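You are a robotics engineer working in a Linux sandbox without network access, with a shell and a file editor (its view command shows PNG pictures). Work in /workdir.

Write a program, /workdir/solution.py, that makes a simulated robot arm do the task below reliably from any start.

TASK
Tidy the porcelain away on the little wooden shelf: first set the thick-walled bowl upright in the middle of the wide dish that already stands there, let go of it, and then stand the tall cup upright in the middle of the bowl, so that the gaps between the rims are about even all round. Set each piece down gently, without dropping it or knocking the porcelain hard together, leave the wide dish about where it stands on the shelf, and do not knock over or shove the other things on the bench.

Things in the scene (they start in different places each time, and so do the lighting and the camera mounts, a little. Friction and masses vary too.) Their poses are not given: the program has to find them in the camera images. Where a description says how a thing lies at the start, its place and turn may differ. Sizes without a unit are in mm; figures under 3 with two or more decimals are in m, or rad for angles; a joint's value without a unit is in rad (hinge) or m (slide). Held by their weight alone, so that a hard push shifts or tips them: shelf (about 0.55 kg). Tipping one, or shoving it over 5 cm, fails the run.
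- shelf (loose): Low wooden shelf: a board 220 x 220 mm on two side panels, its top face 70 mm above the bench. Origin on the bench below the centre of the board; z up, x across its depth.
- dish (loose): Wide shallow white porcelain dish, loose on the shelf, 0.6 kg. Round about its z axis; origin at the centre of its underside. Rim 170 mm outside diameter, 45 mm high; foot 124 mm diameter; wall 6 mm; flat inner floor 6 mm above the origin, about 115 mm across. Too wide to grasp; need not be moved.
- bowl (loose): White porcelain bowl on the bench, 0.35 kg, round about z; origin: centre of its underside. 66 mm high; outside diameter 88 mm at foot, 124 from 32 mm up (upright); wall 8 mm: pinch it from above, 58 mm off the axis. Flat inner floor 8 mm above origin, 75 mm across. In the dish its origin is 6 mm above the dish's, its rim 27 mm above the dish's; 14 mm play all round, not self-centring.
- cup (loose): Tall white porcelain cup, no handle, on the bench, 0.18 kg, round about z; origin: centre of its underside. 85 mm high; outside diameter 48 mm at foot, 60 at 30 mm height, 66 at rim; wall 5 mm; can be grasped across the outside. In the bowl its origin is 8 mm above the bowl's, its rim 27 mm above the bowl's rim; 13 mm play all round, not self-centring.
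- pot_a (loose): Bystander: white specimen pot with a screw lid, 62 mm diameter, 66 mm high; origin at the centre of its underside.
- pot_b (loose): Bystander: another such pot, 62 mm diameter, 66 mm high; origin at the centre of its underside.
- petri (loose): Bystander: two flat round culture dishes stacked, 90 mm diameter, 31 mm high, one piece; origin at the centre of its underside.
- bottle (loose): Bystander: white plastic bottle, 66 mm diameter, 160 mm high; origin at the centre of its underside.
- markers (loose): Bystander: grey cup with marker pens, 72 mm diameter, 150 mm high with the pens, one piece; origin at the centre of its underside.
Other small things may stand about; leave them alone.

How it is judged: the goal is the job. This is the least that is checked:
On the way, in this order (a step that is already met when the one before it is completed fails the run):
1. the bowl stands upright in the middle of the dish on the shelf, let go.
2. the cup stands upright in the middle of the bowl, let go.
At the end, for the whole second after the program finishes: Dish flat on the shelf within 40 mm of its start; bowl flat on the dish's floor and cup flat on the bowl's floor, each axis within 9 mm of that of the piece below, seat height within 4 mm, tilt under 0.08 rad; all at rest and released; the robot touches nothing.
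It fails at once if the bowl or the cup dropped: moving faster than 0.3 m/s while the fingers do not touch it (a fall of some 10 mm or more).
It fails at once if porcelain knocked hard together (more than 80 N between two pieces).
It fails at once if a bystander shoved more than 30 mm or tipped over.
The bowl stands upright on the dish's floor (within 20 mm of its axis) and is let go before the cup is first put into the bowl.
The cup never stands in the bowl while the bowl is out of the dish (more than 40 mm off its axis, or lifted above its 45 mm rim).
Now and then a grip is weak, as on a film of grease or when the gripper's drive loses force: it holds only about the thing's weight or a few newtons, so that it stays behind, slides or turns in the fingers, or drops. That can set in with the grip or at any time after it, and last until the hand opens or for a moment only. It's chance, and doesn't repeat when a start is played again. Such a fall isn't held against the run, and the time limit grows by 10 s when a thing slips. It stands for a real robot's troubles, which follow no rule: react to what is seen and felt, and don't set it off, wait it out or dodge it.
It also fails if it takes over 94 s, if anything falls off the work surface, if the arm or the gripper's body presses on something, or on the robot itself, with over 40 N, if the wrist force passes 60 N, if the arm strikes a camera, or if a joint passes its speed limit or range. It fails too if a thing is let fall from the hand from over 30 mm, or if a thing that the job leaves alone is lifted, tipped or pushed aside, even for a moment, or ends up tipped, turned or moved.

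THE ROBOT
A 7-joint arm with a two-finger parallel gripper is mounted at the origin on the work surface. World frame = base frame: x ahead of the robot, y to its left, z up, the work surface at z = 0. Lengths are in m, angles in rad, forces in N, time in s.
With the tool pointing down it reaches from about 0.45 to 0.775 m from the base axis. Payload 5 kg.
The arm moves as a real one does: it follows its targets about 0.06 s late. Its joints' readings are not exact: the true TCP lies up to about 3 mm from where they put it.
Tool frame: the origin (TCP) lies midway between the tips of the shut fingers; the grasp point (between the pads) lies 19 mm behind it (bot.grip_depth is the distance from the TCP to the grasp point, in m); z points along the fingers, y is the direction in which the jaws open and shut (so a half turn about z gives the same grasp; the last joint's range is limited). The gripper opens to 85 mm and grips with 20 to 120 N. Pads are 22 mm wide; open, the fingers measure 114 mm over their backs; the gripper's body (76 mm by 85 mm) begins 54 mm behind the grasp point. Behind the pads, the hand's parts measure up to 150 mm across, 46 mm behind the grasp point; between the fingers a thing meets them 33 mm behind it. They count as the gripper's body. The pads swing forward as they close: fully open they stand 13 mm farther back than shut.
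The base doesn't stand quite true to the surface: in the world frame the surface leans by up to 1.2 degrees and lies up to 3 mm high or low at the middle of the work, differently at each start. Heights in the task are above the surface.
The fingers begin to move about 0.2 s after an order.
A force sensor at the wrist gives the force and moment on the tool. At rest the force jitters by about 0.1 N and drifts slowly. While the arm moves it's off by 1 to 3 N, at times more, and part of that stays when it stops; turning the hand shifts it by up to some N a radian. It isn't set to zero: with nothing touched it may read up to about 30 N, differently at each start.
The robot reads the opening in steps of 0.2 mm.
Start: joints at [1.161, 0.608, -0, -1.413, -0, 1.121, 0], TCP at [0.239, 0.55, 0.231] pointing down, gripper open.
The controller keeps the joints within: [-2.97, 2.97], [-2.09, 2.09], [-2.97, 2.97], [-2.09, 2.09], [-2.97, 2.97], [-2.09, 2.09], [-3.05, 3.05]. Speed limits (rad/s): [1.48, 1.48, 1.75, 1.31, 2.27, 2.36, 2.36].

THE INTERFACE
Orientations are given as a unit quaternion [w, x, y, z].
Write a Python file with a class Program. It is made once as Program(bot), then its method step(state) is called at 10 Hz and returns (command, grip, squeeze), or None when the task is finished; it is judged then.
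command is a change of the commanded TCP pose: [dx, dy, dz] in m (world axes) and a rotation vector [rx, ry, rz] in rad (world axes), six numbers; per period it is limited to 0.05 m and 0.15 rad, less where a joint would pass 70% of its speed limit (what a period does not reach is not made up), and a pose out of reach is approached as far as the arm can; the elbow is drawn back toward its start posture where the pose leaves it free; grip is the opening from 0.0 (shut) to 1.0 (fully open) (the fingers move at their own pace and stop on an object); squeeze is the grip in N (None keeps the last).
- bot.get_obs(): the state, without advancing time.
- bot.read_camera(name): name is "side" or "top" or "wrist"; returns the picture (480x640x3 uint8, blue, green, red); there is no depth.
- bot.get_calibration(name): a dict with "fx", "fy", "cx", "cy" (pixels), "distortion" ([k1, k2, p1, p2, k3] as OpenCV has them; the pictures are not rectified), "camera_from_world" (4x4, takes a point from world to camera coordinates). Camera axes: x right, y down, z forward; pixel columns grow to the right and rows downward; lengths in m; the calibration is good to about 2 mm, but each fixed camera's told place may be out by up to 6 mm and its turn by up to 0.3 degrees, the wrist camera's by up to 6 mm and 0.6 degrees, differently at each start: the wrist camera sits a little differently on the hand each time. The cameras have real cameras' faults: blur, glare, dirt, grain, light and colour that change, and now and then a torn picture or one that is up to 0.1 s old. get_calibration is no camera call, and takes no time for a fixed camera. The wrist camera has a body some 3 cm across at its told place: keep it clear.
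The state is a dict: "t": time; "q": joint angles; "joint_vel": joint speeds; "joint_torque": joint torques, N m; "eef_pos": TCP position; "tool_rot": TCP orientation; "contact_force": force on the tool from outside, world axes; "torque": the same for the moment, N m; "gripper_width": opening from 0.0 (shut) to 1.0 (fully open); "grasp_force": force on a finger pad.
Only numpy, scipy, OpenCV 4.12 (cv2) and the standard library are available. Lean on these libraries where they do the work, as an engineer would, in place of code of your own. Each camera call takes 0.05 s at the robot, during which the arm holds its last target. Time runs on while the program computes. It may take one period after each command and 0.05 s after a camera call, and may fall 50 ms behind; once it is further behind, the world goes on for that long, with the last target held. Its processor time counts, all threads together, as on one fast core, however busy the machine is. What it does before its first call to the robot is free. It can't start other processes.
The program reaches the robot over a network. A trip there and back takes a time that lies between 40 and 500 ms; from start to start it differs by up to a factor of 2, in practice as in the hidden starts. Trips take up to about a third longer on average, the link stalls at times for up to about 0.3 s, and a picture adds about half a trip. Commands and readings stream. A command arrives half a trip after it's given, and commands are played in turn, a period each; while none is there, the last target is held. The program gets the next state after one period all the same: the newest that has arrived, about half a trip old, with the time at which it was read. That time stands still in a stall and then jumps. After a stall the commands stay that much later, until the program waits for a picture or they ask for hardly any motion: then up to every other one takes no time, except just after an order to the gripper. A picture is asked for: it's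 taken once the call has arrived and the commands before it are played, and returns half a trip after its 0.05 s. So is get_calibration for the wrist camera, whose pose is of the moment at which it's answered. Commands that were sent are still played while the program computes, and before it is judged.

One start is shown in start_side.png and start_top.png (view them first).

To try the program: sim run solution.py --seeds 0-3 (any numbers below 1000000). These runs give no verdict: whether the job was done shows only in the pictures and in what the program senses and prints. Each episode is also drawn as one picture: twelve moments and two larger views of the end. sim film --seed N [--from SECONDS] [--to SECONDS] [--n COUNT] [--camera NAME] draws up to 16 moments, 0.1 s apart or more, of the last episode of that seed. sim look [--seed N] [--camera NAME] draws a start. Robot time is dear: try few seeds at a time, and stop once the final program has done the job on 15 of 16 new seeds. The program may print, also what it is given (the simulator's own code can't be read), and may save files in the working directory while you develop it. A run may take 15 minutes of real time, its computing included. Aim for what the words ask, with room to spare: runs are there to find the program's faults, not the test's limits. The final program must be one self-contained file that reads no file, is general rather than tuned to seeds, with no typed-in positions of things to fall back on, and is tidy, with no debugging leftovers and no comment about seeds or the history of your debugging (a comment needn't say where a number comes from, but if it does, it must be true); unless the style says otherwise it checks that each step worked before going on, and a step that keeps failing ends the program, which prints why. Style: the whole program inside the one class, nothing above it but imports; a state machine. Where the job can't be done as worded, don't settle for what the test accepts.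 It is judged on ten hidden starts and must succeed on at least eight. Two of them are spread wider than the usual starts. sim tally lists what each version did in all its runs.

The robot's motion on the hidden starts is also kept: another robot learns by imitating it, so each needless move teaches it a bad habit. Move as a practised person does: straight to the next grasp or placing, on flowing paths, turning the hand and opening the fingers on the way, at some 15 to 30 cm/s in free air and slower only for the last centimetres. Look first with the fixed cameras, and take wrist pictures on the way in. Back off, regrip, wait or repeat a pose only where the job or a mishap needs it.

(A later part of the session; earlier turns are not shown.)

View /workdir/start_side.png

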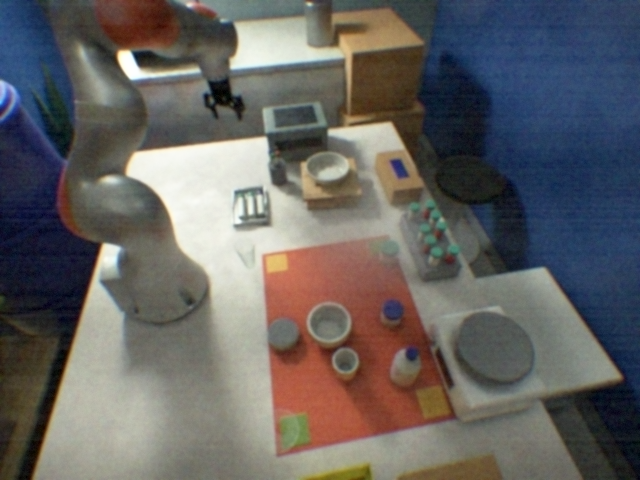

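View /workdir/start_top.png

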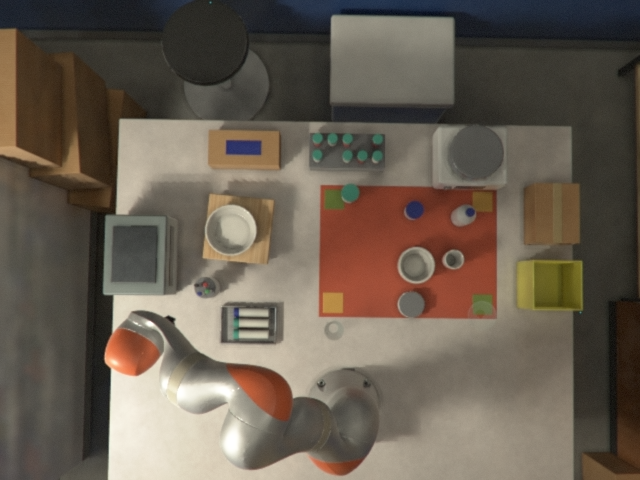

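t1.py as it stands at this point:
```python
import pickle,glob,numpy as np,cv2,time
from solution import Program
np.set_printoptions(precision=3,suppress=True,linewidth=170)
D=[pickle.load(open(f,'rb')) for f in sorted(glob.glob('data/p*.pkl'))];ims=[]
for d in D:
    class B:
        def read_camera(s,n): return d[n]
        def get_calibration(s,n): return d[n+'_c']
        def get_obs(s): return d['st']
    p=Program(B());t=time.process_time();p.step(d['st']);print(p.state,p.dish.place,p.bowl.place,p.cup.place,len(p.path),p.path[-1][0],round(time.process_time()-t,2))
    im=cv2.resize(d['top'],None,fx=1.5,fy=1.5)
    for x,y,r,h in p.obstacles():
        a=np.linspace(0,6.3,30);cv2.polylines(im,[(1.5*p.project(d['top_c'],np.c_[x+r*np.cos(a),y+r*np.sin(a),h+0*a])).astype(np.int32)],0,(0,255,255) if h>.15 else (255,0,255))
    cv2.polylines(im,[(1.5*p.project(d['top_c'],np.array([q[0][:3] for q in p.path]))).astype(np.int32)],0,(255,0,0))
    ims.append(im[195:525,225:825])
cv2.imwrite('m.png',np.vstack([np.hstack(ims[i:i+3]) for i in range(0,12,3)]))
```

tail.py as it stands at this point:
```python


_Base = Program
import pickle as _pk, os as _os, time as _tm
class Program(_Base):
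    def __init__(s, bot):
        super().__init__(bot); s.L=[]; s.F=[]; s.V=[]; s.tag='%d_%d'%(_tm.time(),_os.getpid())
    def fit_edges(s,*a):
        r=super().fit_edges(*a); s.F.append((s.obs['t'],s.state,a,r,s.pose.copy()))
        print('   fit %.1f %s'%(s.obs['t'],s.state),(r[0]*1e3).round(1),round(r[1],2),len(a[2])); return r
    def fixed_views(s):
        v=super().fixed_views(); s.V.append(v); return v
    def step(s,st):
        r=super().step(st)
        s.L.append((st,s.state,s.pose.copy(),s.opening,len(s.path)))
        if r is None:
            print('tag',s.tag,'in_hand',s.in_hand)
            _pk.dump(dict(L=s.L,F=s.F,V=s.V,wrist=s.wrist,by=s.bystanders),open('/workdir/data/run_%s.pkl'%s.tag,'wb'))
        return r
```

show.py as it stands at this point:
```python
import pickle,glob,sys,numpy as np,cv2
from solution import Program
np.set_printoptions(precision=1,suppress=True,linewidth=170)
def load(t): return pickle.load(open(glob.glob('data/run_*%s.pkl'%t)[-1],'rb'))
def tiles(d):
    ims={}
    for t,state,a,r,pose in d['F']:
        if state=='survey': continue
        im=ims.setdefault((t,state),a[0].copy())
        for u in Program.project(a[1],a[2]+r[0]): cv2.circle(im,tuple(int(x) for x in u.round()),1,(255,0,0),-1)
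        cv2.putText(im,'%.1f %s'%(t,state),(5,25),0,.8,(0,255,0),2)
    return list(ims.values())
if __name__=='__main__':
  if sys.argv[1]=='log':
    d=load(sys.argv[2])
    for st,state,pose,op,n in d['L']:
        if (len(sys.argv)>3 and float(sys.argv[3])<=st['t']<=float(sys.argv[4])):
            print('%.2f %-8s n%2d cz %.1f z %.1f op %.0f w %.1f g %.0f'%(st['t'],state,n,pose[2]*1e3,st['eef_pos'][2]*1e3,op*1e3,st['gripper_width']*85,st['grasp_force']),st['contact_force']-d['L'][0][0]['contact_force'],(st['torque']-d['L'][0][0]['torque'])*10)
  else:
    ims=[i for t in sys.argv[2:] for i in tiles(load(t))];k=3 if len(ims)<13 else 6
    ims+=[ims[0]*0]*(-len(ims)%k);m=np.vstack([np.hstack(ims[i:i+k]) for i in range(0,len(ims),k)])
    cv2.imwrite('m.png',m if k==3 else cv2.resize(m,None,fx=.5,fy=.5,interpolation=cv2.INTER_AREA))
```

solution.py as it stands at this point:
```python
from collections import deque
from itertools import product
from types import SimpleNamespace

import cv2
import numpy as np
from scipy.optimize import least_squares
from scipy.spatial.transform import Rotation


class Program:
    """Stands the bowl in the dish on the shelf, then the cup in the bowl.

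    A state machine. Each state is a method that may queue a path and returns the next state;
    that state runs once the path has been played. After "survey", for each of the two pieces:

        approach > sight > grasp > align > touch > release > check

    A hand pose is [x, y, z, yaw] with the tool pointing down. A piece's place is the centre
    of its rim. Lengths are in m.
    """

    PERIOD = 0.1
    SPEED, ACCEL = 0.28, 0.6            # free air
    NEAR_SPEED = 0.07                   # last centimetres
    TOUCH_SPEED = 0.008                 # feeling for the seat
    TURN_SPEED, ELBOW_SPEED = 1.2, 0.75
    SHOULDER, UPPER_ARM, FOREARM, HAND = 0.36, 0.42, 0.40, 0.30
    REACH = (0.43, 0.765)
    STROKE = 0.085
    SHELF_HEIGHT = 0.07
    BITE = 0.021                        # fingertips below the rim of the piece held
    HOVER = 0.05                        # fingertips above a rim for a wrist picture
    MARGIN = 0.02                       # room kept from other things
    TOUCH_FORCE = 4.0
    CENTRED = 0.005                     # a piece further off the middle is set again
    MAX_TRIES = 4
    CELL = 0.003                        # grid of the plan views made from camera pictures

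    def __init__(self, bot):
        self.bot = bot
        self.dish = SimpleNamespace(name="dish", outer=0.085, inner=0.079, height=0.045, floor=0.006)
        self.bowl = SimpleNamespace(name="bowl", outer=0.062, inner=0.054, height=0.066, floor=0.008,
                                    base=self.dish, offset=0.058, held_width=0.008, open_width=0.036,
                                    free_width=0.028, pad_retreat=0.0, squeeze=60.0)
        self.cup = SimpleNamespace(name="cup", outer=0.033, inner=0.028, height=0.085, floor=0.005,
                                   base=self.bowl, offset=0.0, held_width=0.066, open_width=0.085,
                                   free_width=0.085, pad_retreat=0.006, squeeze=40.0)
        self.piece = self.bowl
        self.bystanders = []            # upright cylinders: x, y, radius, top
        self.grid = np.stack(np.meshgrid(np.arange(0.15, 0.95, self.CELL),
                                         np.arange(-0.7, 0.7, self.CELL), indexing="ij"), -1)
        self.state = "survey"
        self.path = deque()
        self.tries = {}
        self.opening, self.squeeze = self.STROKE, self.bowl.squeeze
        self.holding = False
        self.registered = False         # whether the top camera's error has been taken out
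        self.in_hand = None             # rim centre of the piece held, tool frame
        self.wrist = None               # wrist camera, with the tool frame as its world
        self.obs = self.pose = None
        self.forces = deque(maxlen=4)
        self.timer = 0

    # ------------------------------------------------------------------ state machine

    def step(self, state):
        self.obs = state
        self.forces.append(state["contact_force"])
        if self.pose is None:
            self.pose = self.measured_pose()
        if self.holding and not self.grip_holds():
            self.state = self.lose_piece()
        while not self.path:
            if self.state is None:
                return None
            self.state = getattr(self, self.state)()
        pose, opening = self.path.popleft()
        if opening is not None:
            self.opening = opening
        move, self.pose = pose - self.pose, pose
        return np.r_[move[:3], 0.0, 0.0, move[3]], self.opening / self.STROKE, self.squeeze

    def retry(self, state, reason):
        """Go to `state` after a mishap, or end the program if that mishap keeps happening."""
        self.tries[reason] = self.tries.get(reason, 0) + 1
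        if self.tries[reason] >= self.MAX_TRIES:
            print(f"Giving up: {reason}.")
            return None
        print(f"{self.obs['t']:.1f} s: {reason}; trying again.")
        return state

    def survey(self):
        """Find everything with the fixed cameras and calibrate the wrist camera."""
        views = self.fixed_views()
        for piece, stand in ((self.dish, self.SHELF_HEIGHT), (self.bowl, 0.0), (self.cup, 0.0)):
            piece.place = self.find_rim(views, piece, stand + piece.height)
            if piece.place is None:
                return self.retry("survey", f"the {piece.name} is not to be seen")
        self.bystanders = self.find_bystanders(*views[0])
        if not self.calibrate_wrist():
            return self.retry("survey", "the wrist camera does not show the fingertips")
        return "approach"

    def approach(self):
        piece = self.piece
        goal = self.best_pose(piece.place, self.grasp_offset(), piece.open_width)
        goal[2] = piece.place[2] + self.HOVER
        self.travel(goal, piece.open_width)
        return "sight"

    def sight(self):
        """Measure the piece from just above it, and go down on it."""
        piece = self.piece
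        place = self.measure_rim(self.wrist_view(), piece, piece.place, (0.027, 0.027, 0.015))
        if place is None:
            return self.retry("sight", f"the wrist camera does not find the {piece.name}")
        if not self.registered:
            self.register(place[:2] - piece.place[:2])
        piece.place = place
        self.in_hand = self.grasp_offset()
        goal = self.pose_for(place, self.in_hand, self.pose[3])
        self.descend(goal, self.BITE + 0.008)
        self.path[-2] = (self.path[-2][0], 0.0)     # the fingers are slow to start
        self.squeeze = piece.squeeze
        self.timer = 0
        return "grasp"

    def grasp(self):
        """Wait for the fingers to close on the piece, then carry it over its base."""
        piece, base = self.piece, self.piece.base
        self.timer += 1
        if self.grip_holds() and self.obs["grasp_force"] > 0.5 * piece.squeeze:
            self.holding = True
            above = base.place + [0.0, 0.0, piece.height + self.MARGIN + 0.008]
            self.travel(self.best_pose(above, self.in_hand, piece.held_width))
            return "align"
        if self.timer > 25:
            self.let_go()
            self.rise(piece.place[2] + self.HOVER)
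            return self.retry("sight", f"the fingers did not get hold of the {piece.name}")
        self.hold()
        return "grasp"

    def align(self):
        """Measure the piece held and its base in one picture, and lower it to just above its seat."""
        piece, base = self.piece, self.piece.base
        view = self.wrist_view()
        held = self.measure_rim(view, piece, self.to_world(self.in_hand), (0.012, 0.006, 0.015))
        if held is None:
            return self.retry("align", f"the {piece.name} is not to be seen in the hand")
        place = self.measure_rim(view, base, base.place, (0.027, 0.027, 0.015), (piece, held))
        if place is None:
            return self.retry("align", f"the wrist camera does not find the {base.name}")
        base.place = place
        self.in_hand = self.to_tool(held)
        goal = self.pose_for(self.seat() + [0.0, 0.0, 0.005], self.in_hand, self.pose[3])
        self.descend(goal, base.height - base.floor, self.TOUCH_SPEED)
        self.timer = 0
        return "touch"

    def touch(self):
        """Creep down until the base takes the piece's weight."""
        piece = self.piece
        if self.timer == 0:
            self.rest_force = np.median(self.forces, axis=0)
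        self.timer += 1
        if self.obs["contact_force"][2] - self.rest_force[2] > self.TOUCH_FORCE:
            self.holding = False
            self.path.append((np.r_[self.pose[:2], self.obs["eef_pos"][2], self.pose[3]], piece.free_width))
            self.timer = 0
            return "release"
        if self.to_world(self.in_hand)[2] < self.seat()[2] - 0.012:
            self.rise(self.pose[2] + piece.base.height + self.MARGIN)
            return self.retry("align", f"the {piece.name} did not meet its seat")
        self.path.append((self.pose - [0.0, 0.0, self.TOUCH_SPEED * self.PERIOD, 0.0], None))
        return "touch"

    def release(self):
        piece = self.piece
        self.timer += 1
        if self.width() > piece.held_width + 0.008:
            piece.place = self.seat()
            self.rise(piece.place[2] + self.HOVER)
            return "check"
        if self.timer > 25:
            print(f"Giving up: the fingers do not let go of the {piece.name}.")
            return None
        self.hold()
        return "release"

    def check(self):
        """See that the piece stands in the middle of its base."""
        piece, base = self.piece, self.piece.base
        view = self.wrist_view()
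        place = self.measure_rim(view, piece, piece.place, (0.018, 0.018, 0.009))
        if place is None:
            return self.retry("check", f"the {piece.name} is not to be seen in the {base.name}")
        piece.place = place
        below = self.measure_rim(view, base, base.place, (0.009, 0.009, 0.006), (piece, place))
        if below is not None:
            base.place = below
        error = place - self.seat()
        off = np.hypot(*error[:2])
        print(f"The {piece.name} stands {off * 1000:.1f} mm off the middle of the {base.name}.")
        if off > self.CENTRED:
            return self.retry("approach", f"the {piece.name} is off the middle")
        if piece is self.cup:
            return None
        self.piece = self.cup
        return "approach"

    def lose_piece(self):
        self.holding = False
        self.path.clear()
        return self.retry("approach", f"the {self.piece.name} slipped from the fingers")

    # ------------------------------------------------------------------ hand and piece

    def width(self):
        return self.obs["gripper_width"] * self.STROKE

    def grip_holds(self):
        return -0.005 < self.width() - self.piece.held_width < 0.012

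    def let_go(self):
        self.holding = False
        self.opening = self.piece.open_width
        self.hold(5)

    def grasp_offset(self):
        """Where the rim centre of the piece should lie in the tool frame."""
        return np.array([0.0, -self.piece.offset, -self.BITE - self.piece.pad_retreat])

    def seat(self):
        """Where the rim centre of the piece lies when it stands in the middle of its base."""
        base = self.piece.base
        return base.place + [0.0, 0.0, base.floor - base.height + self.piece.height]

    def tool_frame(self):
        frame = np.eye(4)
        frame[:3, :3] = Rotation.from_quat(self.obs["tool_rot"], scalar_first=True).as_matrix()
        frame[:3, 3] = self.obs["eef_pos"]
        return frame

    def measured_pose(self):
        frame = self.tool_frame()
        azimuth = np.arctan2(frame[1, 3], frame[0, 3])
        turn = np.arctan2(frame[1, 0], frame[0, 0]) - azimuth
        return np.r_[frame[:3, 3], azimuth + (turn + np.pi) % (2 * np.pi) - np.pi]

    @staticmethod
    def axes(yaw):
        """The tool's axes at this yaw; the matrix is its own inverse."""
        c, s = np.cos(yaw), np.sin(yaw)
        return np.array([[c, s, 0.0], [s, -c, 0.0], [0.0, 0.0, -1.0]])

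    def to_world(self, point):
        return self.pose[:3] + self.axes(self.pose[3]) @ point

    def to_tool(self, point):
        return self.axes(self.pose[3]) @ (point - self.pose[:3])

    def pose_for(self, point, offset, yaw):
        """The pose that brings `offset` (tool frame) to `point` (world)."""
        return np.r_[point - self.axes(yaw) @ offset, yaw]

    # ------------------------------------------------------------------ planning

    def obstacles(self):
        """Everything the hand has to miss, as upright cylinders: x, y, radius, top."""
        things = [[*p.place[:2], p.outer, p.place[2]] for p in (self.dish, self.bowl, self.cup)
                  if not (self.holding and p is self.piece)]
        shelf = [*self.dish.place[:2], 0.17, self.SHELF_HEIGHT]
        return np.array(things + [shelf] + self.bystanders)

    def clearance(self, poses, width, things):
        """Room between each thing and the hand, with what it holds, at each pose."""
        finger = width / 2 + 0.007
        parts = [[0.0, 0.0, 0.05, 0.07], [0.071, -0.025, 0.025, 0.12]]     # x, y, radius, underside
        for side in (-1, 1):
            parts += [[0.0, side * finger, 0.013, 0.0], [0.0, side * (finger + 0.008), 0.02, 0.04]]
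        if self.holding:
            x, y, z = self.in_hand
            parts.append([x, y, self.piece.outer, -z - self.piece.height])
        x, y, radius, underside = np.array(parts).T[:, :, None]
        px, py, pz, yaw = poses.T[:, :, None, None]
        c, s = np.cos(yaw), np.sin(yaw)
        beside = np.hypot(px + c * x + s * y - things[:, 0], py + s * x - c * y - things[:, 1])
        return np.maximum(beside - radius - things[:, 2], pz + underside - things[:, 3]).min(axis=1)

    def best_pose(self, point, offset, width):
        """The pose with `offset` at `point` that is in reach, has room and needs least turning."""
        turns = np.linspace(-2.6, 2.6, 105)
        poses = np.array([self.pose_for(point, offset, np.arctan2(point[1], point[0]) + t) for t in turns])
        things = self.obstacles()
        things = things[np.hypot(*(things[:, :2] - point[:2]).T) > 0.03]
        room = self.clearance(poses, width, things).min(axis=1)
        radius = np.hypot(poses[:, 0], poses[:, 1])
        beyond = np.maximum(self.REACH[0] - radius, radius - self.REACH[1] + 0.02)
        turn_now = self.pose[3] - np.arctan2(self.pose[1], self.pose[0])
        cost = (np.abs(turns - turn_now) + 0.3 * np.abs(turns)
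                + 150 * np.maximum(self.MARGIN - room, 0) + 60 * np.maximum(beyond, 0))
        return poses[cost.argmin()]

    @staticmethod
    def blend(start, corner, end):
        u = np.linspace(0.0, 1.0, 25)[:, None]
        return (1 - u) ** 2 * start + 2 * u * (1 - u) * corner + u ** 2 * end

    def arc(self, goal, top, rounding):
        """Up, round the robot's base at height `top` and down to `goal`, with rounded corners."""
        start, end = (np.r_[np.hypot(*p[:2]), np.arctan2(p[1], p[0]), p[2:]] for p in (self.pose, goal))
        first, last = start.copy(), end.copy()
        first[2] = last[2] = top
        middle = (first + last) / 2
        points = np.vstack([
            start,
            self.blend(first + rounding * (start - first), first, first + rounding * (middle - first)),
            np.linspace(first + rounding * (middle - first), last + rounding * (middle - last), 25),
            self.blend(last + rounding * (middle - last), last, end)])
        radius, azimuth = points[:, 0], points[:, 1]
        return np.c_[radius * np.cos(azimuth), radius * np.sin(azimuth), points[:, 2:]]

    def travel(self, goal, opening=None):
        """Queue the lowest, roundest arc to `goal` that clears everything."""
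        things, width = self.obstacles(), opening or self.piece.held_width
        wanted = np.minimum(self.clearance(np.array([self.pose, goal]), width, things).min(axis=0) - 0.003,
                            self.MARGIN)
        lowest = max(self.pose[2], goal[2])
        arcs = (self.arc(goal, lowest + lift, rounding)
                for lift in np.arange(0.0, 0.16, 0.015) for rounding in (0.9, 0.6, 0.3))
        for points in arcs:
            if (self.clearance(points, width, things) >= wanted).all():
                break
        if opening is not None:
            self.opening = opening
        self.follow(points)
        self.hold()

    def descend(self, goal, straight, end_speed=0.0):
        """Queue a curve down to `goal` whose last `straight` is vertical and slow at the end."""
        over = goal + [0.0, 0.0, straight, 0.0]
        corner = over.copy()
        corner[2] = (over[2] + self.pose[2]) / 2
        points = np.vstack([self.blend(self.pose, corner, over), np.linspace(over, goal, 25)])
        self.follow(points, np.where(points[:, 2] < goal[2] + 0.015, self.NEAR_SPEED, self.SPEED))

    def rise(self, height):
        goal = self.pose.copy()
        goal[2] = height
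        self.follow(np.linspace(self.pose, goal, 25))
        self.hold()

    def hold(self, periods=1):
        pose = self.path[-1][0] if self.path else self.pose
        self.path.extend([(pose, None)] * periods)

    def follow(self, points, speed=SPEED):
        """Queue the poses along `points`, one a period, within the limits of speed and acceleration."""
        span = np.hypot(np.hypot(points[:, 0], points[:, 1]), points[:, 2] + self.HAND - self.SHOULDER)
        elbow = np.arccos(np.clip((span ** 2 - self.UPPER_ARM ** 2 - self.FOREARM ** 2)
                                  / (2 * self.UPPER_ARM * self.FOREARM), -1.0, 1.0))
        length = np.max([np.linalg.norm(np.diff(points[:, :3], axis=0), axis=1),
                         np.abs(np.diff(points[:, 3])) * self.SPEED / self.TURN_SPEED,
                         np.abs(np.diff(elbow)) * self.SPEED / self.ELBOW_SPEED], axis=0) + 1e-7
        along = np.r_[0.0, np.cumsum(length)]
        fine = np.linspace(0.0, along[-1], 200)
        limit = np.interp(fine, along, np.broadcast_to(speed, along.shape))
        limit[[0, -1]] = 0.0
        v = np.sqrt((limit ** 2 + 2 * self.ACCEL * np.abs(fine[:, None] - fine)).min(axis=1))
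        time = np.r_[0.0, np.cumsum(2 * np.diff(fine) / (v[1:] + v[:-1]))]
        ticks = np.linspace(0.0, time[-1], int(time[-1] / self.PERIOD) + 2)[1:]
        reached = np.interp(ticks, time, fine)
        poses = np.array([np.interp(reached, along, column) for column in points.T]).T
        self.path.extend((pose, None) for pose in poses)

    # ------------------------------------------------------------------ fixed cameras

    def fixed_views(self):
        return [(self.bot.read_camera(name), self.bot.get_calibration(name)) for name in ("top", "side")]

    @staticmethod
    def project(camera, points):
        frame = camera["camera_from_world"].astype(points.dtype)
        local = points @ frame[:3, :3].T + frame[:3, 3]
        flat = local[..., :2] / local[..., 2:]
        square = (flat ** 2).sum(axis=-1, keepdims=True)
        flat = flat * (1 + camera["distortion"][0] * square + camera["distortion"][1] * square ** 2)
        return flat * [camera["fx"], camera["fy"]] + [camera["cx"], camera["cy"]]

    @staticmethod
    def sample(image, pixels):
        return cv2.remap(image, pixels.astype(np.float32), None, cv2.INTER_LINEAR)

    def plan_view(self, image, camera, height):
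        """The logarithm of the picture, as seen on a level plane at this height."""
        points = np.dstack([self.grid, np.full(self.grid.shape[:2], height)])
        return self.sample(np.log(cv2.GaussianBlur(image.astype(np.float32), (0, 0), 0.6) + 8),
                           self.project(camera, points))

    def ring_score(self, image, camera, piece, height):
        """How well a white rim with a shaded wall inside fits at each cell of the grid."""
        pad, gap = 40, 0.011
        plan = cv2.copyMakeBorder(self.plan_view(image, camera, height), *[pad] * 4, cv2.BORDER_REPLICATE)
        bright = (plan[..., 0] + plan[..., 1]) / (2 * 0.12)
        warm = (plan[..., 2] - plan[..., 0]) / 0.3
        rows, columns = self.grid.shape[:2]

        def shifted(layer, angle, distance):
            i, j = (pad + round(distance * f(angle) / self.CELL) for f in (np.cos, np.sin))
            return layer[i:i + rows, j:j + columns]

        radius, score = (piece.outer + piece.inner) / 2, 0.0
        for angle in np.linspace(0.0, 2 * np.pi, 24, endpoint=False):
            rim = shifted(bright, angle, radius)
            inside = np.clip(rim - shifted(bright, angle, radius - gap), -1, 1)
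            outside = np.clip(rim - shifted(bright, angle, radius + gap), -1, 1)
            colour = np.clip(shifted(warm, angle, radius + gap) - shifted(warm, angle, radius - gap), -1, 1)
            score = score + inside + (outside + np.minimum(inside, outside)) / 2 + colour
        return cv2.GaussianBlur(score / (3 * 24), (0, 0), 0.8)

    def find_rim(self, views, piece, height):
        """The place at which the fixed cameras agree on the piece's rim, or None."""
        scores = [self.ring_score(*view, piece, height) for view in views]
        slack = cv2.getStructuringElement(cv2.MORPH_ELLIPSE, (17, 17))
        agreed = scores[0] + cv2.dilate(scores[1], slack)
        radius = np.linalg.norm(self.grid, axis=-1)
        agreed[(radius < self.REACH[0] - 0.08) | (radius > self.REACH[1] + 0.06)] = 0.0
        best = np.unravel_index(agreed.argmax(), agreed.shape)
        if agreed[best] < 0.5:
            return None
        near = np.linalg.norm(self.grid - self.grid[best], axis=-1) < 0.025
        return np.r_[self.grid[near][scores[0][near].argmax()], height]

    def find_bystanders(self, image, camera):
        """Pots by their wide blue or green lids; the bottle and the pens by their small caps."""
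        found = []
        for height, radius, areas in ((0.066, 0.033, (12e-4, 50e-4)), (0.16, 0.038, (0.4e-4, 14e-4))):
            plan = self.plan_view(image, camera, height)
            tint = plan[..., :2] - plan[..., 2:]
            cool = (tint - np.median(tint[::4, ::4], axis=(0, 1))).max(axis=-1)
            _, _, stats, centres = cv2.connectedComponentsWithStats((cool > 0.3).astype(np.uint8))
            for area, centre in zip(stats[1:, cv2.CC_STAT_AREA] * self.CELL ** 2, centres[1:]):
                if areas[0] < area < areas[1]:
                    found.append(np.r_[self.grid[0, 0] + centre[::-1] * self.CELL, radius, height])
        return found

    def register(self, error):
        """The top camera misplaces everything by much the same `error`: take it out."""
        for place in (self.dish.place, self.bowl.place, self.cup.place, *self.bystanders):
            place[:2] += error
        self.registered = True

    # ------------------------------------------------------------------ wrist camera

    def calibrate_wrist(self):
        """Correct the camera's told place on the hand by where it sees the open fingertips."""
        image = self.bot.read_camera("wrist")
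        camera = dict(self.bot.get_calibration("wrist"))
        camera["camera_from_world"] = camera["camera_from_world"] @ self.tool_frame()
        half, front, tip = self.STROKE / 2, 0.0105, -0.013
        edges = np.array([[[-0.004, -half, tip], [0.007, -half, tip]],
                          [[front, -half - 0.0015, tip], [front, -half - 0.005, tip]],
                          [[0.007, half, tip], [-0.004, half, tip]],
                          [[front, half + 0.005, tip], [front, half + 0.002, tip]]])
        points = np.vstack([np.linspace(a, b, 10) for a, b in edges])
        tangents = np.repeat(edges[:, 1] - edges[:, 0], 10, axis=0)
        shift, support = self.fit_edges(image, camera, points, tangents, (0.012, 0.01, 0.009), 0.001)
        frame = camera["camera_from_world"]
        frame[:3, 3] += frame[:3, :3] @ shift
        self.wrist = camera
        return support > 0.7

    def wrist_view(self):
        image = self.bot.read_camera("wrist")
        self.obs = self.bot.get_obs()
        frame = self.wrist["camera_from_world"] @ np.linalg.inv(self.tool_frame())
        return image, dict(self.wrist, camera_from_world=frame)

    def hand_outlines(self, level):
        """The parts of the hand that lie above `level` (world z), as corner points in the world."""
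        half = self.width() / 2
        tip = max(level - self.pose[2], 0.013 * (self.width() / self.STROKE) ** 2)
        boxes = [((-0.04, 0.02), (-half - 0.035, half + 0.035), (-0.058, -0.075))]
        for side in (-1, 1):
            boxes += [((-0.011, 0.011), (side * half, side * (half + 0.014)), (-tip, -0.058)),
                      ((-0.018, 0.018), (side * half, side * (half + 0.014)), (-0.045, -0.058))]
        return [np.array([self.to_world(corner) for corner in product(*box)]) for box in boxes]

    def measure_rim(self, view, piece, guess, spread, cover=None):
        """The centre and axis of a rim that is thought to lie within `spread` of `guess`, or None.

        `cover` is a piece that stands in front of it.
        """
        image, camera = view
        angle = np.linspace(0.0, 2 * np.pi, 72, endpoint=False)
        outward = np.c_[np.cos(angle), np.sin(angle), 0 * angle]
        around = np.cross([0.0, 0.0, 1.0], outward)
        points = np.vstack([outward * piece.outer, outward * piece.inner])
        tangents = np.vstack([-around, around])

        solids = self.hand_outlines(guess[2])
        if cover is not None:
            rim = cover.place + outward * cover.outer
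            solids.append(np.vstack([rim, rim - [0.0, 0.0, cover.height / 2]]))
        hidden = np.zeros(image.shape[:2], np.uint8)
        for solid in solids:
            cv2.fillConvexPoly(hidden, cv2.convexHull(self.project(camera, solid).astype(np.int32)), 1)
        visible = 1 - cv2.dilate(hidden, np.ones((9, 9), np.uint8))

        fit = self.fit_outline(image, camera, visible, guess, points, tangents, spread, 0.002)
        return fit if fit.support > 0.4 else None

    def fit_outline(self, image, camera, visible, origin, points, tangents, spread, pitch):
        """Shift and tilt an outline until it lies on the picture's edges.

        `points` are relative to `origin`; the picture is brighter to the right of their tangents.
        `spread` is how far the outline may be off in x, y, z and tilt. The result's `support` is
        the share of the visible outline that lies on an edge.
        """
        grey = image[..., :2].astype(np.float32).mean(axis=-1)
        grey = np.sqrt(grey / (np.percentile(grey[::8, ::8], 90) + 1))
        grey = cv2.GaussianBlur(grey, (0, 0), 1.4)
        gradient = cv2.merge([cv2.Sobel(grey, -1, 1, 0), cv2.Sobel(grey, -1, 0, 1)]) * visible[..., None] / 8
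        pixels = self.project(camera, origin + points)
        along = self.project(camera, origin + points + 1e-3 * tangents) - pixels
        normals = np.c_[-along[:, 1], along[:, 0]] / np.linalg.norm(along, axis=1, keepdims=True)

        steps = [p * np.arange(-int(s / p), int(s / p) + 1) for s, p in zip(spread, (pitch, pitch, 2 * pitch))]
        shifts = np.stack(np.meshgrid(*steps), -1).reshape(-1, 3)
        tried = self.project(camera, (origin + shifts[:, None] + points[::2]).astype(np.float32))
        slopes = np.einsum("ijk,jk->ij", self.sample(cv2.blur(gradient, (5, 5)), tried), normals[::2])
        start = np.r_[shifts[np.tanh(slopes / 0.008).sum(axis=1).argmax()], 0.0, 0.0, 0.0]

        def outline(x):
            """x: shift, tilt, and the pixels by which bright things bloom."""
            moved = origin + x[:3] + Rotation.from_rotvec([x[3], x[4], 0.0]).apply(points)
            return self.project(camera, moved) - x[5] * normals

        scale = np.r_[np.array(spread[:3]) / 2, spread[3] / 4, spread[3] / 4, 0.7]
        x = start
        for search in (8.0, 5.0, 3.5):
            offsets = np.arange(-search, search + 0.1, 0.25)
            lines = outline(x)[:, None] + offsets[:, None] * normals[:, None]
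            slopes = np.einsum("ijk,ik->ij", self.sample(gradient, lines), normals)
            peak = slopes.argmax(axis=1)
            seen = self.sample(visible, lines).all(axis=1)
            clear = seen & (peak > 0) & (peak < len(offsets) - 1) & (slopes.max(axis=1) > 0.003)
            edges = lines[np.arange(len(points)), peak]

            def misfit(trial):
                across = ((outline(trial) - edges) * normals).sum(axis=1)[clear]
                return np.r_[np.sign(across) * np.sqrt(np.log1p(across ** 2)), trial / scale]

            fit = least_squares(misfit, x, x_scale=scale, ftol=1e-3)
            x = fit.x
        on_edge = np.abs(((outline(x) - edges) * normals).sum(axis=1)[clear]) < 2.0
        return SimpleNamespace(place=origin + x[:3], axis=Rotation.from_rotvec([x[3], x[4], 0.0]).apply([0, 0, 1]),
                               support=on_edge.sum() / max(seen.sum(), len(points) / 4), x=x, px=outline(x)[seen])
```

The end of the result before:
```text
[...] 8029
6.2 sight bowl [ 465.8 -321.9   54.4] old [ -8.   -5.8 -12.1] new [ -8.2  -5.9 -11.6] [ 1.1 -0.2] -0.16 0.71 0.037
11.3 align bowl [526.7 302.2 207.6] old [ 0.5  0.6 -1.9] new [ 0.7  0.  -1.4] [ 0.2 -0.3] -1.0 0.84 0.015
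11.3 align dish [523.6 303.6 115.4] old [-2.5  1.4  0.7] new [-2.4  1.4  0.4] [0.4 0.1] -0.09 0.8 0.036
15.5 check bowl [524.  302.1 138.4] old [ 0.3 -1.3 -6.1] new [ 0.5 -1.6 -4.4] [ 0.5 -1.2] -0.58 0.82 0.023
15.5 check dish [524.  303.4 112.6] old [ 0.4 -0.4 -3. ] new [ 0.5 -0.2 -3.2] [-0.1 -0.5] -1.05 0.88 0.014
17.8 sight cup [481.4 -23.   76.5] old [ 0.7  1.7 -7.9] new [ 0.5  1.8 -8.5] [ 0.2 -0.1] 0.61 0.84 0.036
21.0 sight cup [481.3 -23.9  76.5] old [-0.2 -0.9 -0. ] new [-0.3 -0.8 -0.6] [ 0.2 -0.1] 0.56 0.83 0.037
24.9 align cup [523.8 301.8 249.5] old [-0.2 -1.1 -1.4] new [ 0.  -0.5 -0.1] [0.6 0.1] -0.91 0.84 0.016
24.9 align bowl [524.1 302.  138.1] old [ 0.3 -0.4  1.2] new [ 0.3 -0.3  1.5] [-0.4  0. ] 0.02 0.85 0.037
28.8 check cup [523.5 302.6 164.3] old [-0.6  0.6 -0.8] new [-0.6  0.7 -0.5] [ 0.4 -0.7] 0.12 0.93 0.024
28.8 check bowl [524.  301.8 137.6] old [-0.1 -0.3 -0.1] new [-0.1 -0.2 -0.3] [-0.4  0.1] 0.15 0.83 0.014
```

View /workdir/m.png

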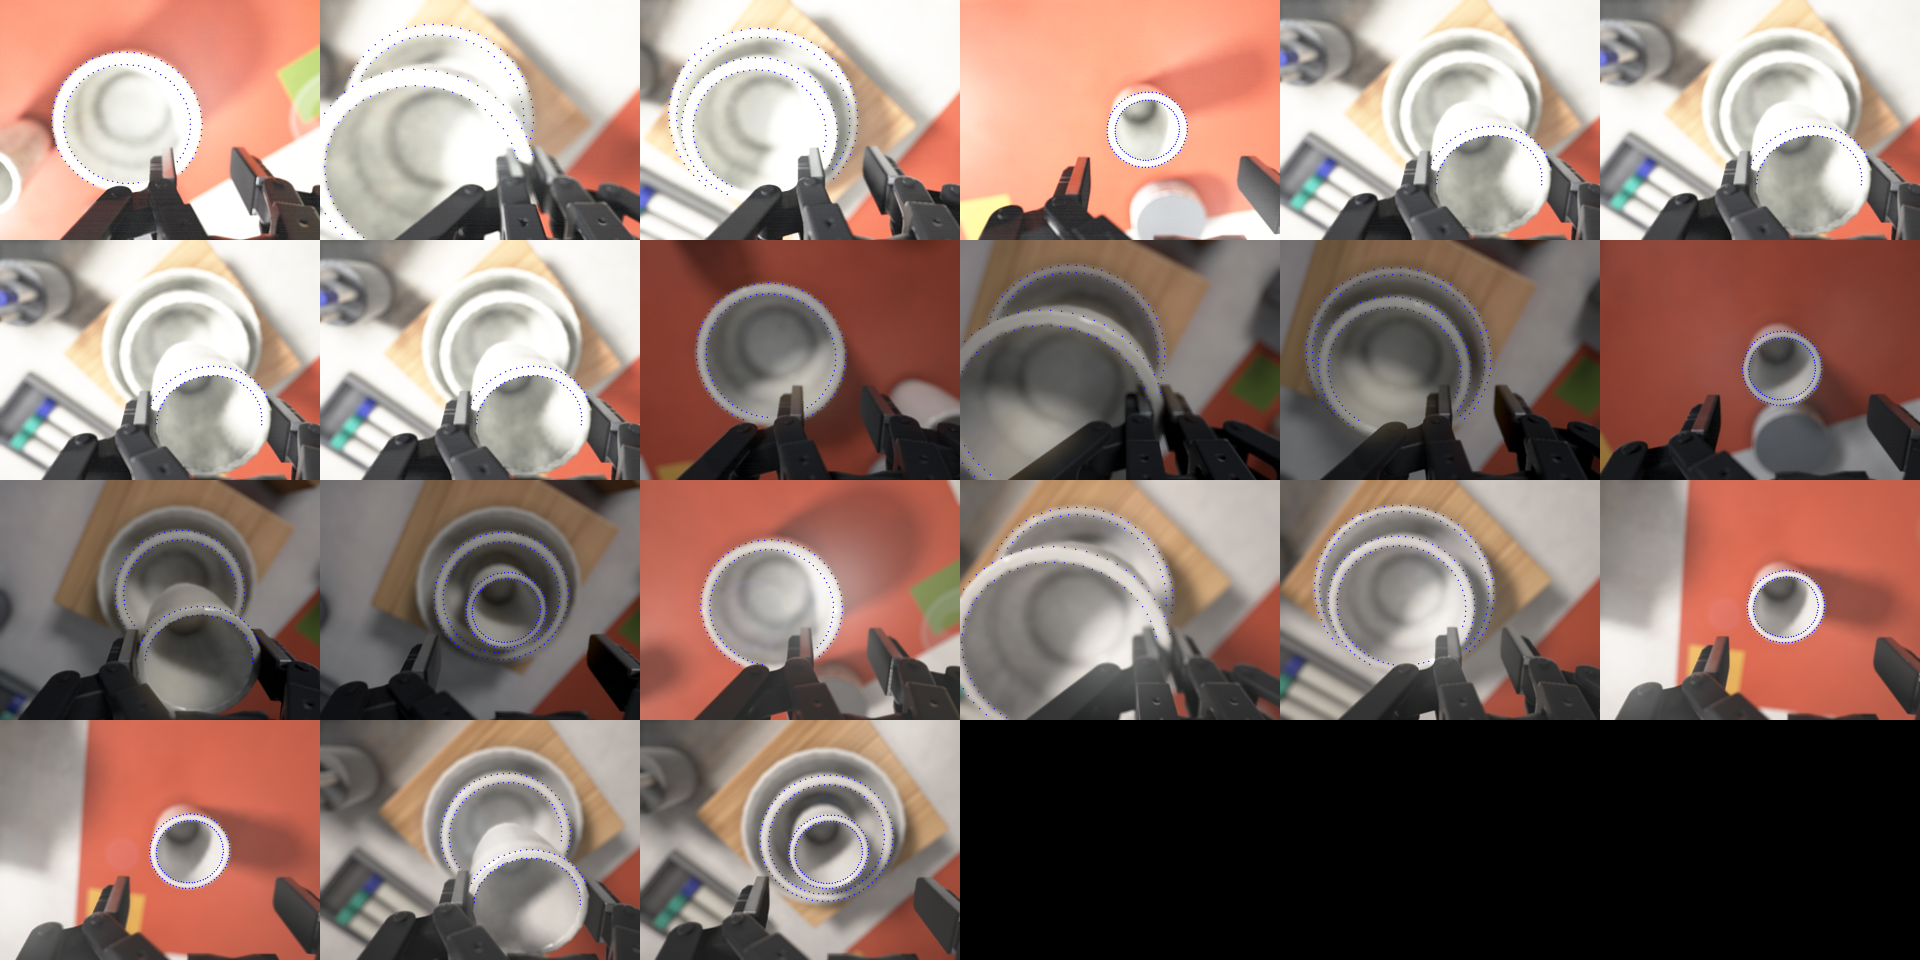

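```bash
cd /workdir; python3 - <<'E'
s=open('/workdir/solution.py').read()
def rep(a,b,c=1):
    global s
    assert a in s,a
    s=s.replace(a,b)
a=s.index("    def survey(");b=s.index("    # ------------------------------------------------------------------ hand and piece")
s=s[:a]+'''    def survey(self):
        """Find everything with the fixed cameras and calibrate the wrist camera."""
        views = self.fixed_views()
        for piece, stand in ((self.dish, self.SHELF_HEIGHT), (self.bowl, 0.0), (self.cup, 0.0)):
            piece.place = self.find_rim(views, piece, [stand + piece.height])
            if piece.place is None:
                return self.retry("survey", f"the {piece.name} is not to be seen")
        self.bystanders = self.find_bystanders(*views[0])
        if not self.calibrate_wrist():
            return self.retry("survey", "the wrist camera does not show the fingertips")
        return "approach"

    def approach(self):
        """Go to just above the piece, turning and opening the hand on the way."""
        piece = self.piece
        goal = self.best_pose(piece.place, self.grasp_offset(), piece.open_width)
        goal[2] = piece.place[2] + self.HOVER
        self.opening = piece.open_width
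        self.travel(goal, piece.open_width)
        return "sight"

    def sight(self):
        """Measure the piece with the wrist camera, go down on it and shut the fingers."""
        piece = self.piece
        rim = self.look(lambda view: self.measure_rim(view, piece, piece.place, self.ROUGH))
        if rim is None:
            return self.retry("stand_back", f"the wrist camera does not find the {piece.name}")
        if self.top_error is None:
            self.register(rim.place[:2] - piece.place[:2])
        piece.place = rim.place
        if np.linalg.norm(piece.place - self.seat()) < self.CENTRED:
            return "check"
        self.in_hand = self.grasp_offset()
        self.descend(self.pose_for(piece.place, self.in_hand, self.pose[3]), self.BITE + 0.008)
        self.path[-2] = (self.path[-2][0], 0.0)     # the fingers are slow to start
        self.squeeze = piece.squeeze
        self.timer = 0
        return "grasp"

    def grasp(self):
        """Wait for a firm grip, then carry the piece to above its base."""
        piece = self.piece
        self.timer += 1
        if self.grip_holds() and self.obs["grasp_force"] > 0.6 * piece.squeeze:
            self.holding = True
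            return "carry"
        if self.timer > 15:
            self.opening = piece.open_width
            self.hold(4)
            self.rise(piece.place[2] + self.HOVER)
            return self.retry("sight", f"the fingers did not get a firm hold of the {piece.name}")
        self.hold()
        return "grasp"

    def carry(self):
        piece = self.piece
        above = piece.base.place + [0.0, 0.0, piece.height + self.MARGIN + 0.008]
        self.travel(self.best_pose(above, self.in_hand, piece.held_width), piece.held_width)
        return "align"

    def align(self):
        """Measure the piece held and its base in one picture, and lower it to just above its seat."""
        piece, base = self.piece, self.piece.base

        def measure(view):
            held = self.measure_rim(view, piece, self.to_world(self.in_hand), self.HELD)
            if held is None:
                return None
            piece.place = held.place
            return self.measure_rim(view, base, base.place, self.ROUGH, cover=piece)

        rim = self.look(measure)
        if not self.grip_holds():
            return self.lose_piece()
        if rim is None:
            return self.retry("align", f"the {piece.name} and the {base.name} are not both to be seen")
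        base.place = rim.place
        self.in_hand = self.to_tool(piece.place)
        self.rest_force = self.obs["contact_force"][2]
        goal = self.pose_for(self.seat() + [0.0, 0.0, piece.seat_doubt], self.in_hand, self.pose[3])
        self.descend(goal, base.height - base.floor)
        self.timer = 0
        return "touch"

    def touch(self):
        """Creep down until the base bears the piece, never far ahead of the last force reading."""
        piece, height = self.piece, self.obs["eef_pos"][2]
        load = self.obs["contact_force"][2] - self.rest_force
        creeping = height - self.pose[2] < 2 * self.TOUCH_LEAD
        self.timer = self.timer + 1 if load > (self.TOUCH_FORCE if creeping else 4 * self.TOUCH_FORCE) else 0
        pose = self.pose.copy()
        if self.timer == 0:
            pose[2] = np.clip(height - self.TOUCH_LEAD, pose[2] - self.TOUCH_SPEED * self.PERIOD, pose[2])
        else:
            pose[2] = height
        self.path.append((pose, None))
        if self.timer >= 2:
            self.holding = False
            self.opening = piece.free_width
            self.timer = 0
            return "release"
        if self.to_world(self.in_hand)[2] < self.seat()[2] - 0.012:
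            return self.retry("carry", f"the {piece.name} did not meet its seat")
        return "touch"

    def release(self):
        """Wait for the fingers to come free, then draw the hand straight up."""
        piece = self.piece
        self.timer += 1
        if self.width() > piece.held_width + 0.005:
            piece.place = self.seat()
            self.rise(self.to_world(self.in_hand)[2] + self.HOVER)
            return "check"
        if self.timer > 25:
            print(f"Giving up: the fingers do not let go of the {piece.name}.")
            return None
        self.hold()
        return "release"

    def check(self):
        """See that the piece stands flat in the middle of its base."""
        piece, base = self.piece, self.piece.base

        def measure(view):
            rim = self.measure_rim(view, piece, piece.place, self.ROUGH)
            if rim is None:
                return None
            piece.place = rim.place
            return self.measure_rim(view, base, base.place, self.FINE, cover=piece)

        rim = self.look(measure)
        if rim is None:
            return self.retry("stand_back", f"the {piece.name} is not to be seen in the {base.name}")
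        base.place = rim.place
        error = piece.place - self.seat()
        off = np.hypot(*error[:2])
        if off > self.CENTRED or abs(error[2]) > 0.006:
            return self.retry("approach", f"the {piece.name} is not seated in the middle of the {base.name}")
        print(f"The {piece.name} stands {off * 1000:.1f} mm from the middle of the {base.name}.")
        if piece is self.cup:
            return None
        self.piece = self.cup
        return "approach"

    def lose_piece(self):
        """The piece has left the fingers: brake, and look where it most likely is."""
        piece = self.piece
        self.holding = False
        self.opening = piece.open_width
        self.path.clear()
        move = self.last_move * (self.last_move[2] > -0.001)
        self.path.extend((self.pose + share * move, None) for share in (0.6, 0.9, 1.0))
        let_go_at = (self.tool_frame() @ np.r_[self.in_hand, 1.0])[:2]
        state = "approach"
        if np.linalg.norm(let_go_at - piece.base.place[:2]) < 0.02:
            piece.place = self.seat()
        elif np.linalg.norm(let_go_at - piece.place[:2]) > 0.02:
            state = "stand_back"
        return self.retry(state, f"the {piece.name} slipped from the fingers")

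    def stand_back(self):
        """Take the arm out of the fixed cameras' view."""
        self.opening = self.STROKE
        self.travel(self.home, self.STROKE)
        return "search"

    def search(self):
        """Find a lost piece again: on the bench, on the shelf or in its base."""
        piece = self.piece
        heights = [piece.height, self.SHELF_HEIGHT + piece.height, self.seat()[2]]
        place = self.find_rim(self.fixed_views(), piece, heights)
        if place is None:
            return self.retry("search", f"the {piece.name} does not stand upright anywhere")
        if self.top_error is not None:
            place[:2] += self.top_error
        piece.place = place
        return "approach"

'''+s[b:]
rep('''    def let_go(self):
        self.holding = False
        self.opening = self.piece.open_width
        self.hold(5)

''','')
rep('''            self.pose = self.measured_pose()''','''            self.pose = self.home = self.measured_pose()''')
rep('''        self.forces.append(state["contact_force"])\n''','')
rep('''        self.obs = self.pose = None
        self.forces = deque(maxlen=4)
''','''        self.obs = None
        self.pose = self.home = None    # last commanded pose; start pose
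        self.last_move = np.zeros(4)
        self.rest_force = 0.0
''')
rep('''        move, self.pose = pose - self.pose, pose
''','''        self.last_move = move = pose - self.pose
        self.pose = pose
''')
rep('''        self.registered = False         # whether the top camera's error has been taken out
''','''        self.top_error = None           # what has to be added to places seen by the top camera
''')
rep("self.registered = True","self.top_error = error")
rep('''    TOUCH_SPEED = 0.008                 # feeling for the seat
''','''    TOUCH_SPEED = 0.004                 # feeling for the seat
    TOUCH_LEAD = 0.0012                 # the arm is stiff and the force readings come late
''')
rep("TOUCH_FORCE = 4.0","TOUCH_FORCE = 2.5")
rep('''    CELL = 0.003 ''','''    ROUGH = (0.027, 0.027, 0.017, 0.04)     # how far a rim may be from where it is expected: x, y, z, tilt
    FINE = (0.009, 0.009, 0.009, 0.04)
    HELD = (0.012, 0.003, 0.013, 0.04)
    CELL = 0.003 ''')
rep("pad_retreat=0.0, squeeze=60.0","pad_retreat=0.0, squeeze=40.0, seat_doubt=0.004")
rep("pad_retreat=0.006, squeeze=40.0","pad_retreat=0.006, squeeze=25.0, seat_doubt=0.003")
rep("held_width=0.066","held_width=0.064")
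rep("return -0.005 < self.width() - self.piece.held_width < 0.012","return -0.006 < self.width() - self.piece.held_width < 0.012")
rep("def travel(self, goal, opening=None):","def travel(self, goal, width):")
rep("things, width = self.obstacles(), opening or self.piece.held_width","things = self.obstacles()")
rep('''        if opening is not None:
            self.opening = opening
        self.follow(points)''','''        self.follow(points)''')
rep("straight, end_speed=0.0)","straight)")
a=s.index("    def find_rim(");b=s.index("    def find_bystanders(")
s=s[:a]+'''    def find_rim(self, views, piece, heights):
        """The place, at one of `heights`, where the fixed cameras agree on the piece's rim, or None."""
        slack = cv2.getStructuringElement(cv2.MORPH_ELLIPSE, (17, 17))
        radius = np.linalg.norm(self.grid, axis=-1)
        in_reach = (radius > self.REACH[0] - 0.08) & (radius < self.REACH[1] + 0.06)
        place, best = None, 0.5
        for height in heights:
            top, side = (self.ring_score(*view, piece, height) for view in views)
            agreed = (top + cv2.dilate(side, slack)) * in_reach
            cell = np.unravel_index(agreed.argmax(), agreed.shape)
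            if agreed[cell] > best:
                place, best = np.r_[self.grid[cell], height], agreed[cell]
        return place

'''+s[b:]
rep('''        shift, support = self.fit_edges(image, camera, points, tangents, (0.012, 0.01, 0.009), 0.001)
        frame = camera["camera_from_world"]
        frame[:3, 3] += frame[:3, :3] @ shift
        self.wrist = camera
        return support > 0.7
''','''        fit = self.fit_outline(image, camera, np.ones(image.shape[:2], np.uint8), np.zeros(3), points, tangents,
                               (0.013, 0.011, 0.011, 0.02), 0.001)
        frame = camera["camera_from_world"]
        frame[:3, 3] += frame[:3, :3] @ fit.place
        self.wrist = camera
        return fit.support > 0.7
''')
a=s.index("    def wrist_view(");b=s.index("    def hand_outlines(")
s=s[:a]+'''    def look(self, measure):
        """Apply `measure` to a wrist picture, and to a second one if the first is of no use."""
        for _ in range(2):
            image = self.bot.read_camera("wrist")
            self.obs = self.bot.get_obs()
            frame = self.wrist["camera_from_world"] @ np.linalg.inv(self.tool_frame())
            result = measure((image, dict(self.wrist, camera_from_world=frame)))
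            if result is not None:
                break
        return result

'''+s[b:]
open('/workdir/solution.py','w').write(s)
E
cat > tail.py <<'E'


_Base = Program
import pickle as _pk, os as _os, time as _tm
class Program(_Base):
    def __init__(s, bot):
        super().__init__(bot); s.L=[]; s.F=[]; s.V=[]; s.tag='%d_%d'%(_tm.time(),_os.getpid()); s.pk=0; s.fits=[]
    def fit_outline(s,*a):
        r=super().fit_outline(*a); s.F.append((s.obs['t'],s.state,a,r,s.pose.copy(),s.obs))
        s.fits.append('%s:%.2f'%(s.state[:2],r.support)+('(%.0f,%.0f,%.0f)'%tuple(r.x[:3]*1e3))); return r
    def fixed_views(s):
        v=super().fixed_views(); s.V.append(v); return v
    def touch(s):
        r=super().touch()
        if r=='release': s.pk=0; s.msg='   touch t=%.1f at %+.1f mm, in hand %s'%(s.obs['t'],(s.to_world(s.in_hand)[2]-s.seat()[2])*1e3,(s.in_hand*1e3).round(1))
        return r
    def release(s):
        s.pk=max(s.pk,s.obs['contact_force'][2]-s.rest_force); r=super().release()
        if r!='release': print(s.msg,'peak %.0f'%s.pk)
        return r
    def step(s,st):
        r=super().step(st)
        s.L.append((st,s.state,s.pose.copy(),s.opening,len(s.path)))
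        if r is None or len(s.L)==850:
            print(' '.join(s.fits)); print('tag',s.tag)
            _pk.dump(dict(L=s.L,F=s.F,V=s.V,wrist=s.wrist,by=s.bystanders),open('/workdir/data/run_%s.pkl'%s.tag,'wb'))
        return r
E
python3 - <<'E'
s=open('/workdir/show.py').read()
s=s.replace("for t,state,a,r,pose in","for t,state,a,r,pose,obs in").replace("Program.project(a[1],a[2]+r[0])","r.px")
open('/workdir/show.py','w').write(s)
E
cat >> t1.py <<'E'
for d in D:
    class B:
        def read_camera(s,n): return d[n]
        def get_calibration(s,n): return d[n+'_c']
    p=Program(B());p.obs=d['st'];ok=p.calibrate_wrist();print(ok,np.linalg.inv(p.wrist['camera_from_world'])[:3,3]*1e3-[70.7,-24.8,-141.5])
E
python3 t1.py
```

```text
sight [0.636 0.308 0.115] [ 0.513 -0.091  0.066] [ 0.42  -0.229  0.085] 36 [ 0.503 -0.148  0.116 -0.176] 0.19
sight [0.645 0.203 0.115] [ 0.489 -0.073  0.066] [ 0.546 -0.406  0.085] 35 [ 0.48  -0.13   0.116 -0.148] 0.18
sight [0.606 0.083 0.115] [ 0.582 -0.157  0.066] [ 0.597 -0.334  0.085] 39 [ 0.567 -0.213  0.116 -0.263] 0.18
sight [0.534 0.308 0.115] [ 0.474 -0.316  0.066] [ 0.489 -0.019  0.085] 45 [ 0.442 -0.364  0.116 -0.588] 0.18
sight [0.534 0.299 0.115] [ 0.441 -0.292  0.066] [ 0.477 -0.175  0.085] 44 [ 0.409 -0.34   0.116 -0.585] 0.18
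sight [0.516 0.191 0.115] [ 0.477 -0.34   0.066] [ 0.573 -0.214  0.085] 46 [ 0.443 -0.387  0.116 -0.619] 0.19
sight [0.546 0.338 0.115] [ 0.504 -0.298  0.066] [ 0.555 -0.118  0.085] 45 [ 0.474 -0.348  0.116 -0.534] 0.19
sight [0.591 0.284 0.115] [ 0.645 -0.031  0.066] [ 0.468 -0.349  0.085] 36 [ 0.636 -0.088  0.116 -0.148] 0.19
sight [0.477 0.218 0.115] [ 0.438 -0.124  0.066] [ 0.408 -0.268  0.085] 36 [ 0.404 -0.171  0.116 -0.626] 0.2
sight [0.612 0.257 0.115] [ 0.564 -0.412  0.066] [ 0.588 -0.178  0.085] 50 [ 0.53  -0.459  0.116 -0.631] 0.19
sight [0.567 0.293 0.115] [ 0.471 -0.418  0.066] [ 0.417 -0.1    0.085] 50 [ 0.433 -0.461  0.116 -0.726] 0.2
sight [0.648 0.248 0.115] [ 0.435 -0.382  0.066] [ 0.504 -0.187  0.085] 48 [ 0.397 -0.426  0.116 -0.721] 0.2
True [3.856 4.201 1.868]
True [ 4.951  4.251 -1.894]
True [ 6.242 -1.45  -0.53 ]
True [ 6.123 -0.576  0.342]
True [ 4.827 -1.443  2.346]
True [0.987 0.379 3.607]
True [-2.33  -1.342 -1.958]
True [ 0.142  0.419 -3.442]
True [1.485 2.004 2.394]
True [ 1.46  -1.471  5.427]
True [2.989 2.412 2.575]
True [ 1.595 -2.239  2.524]
```

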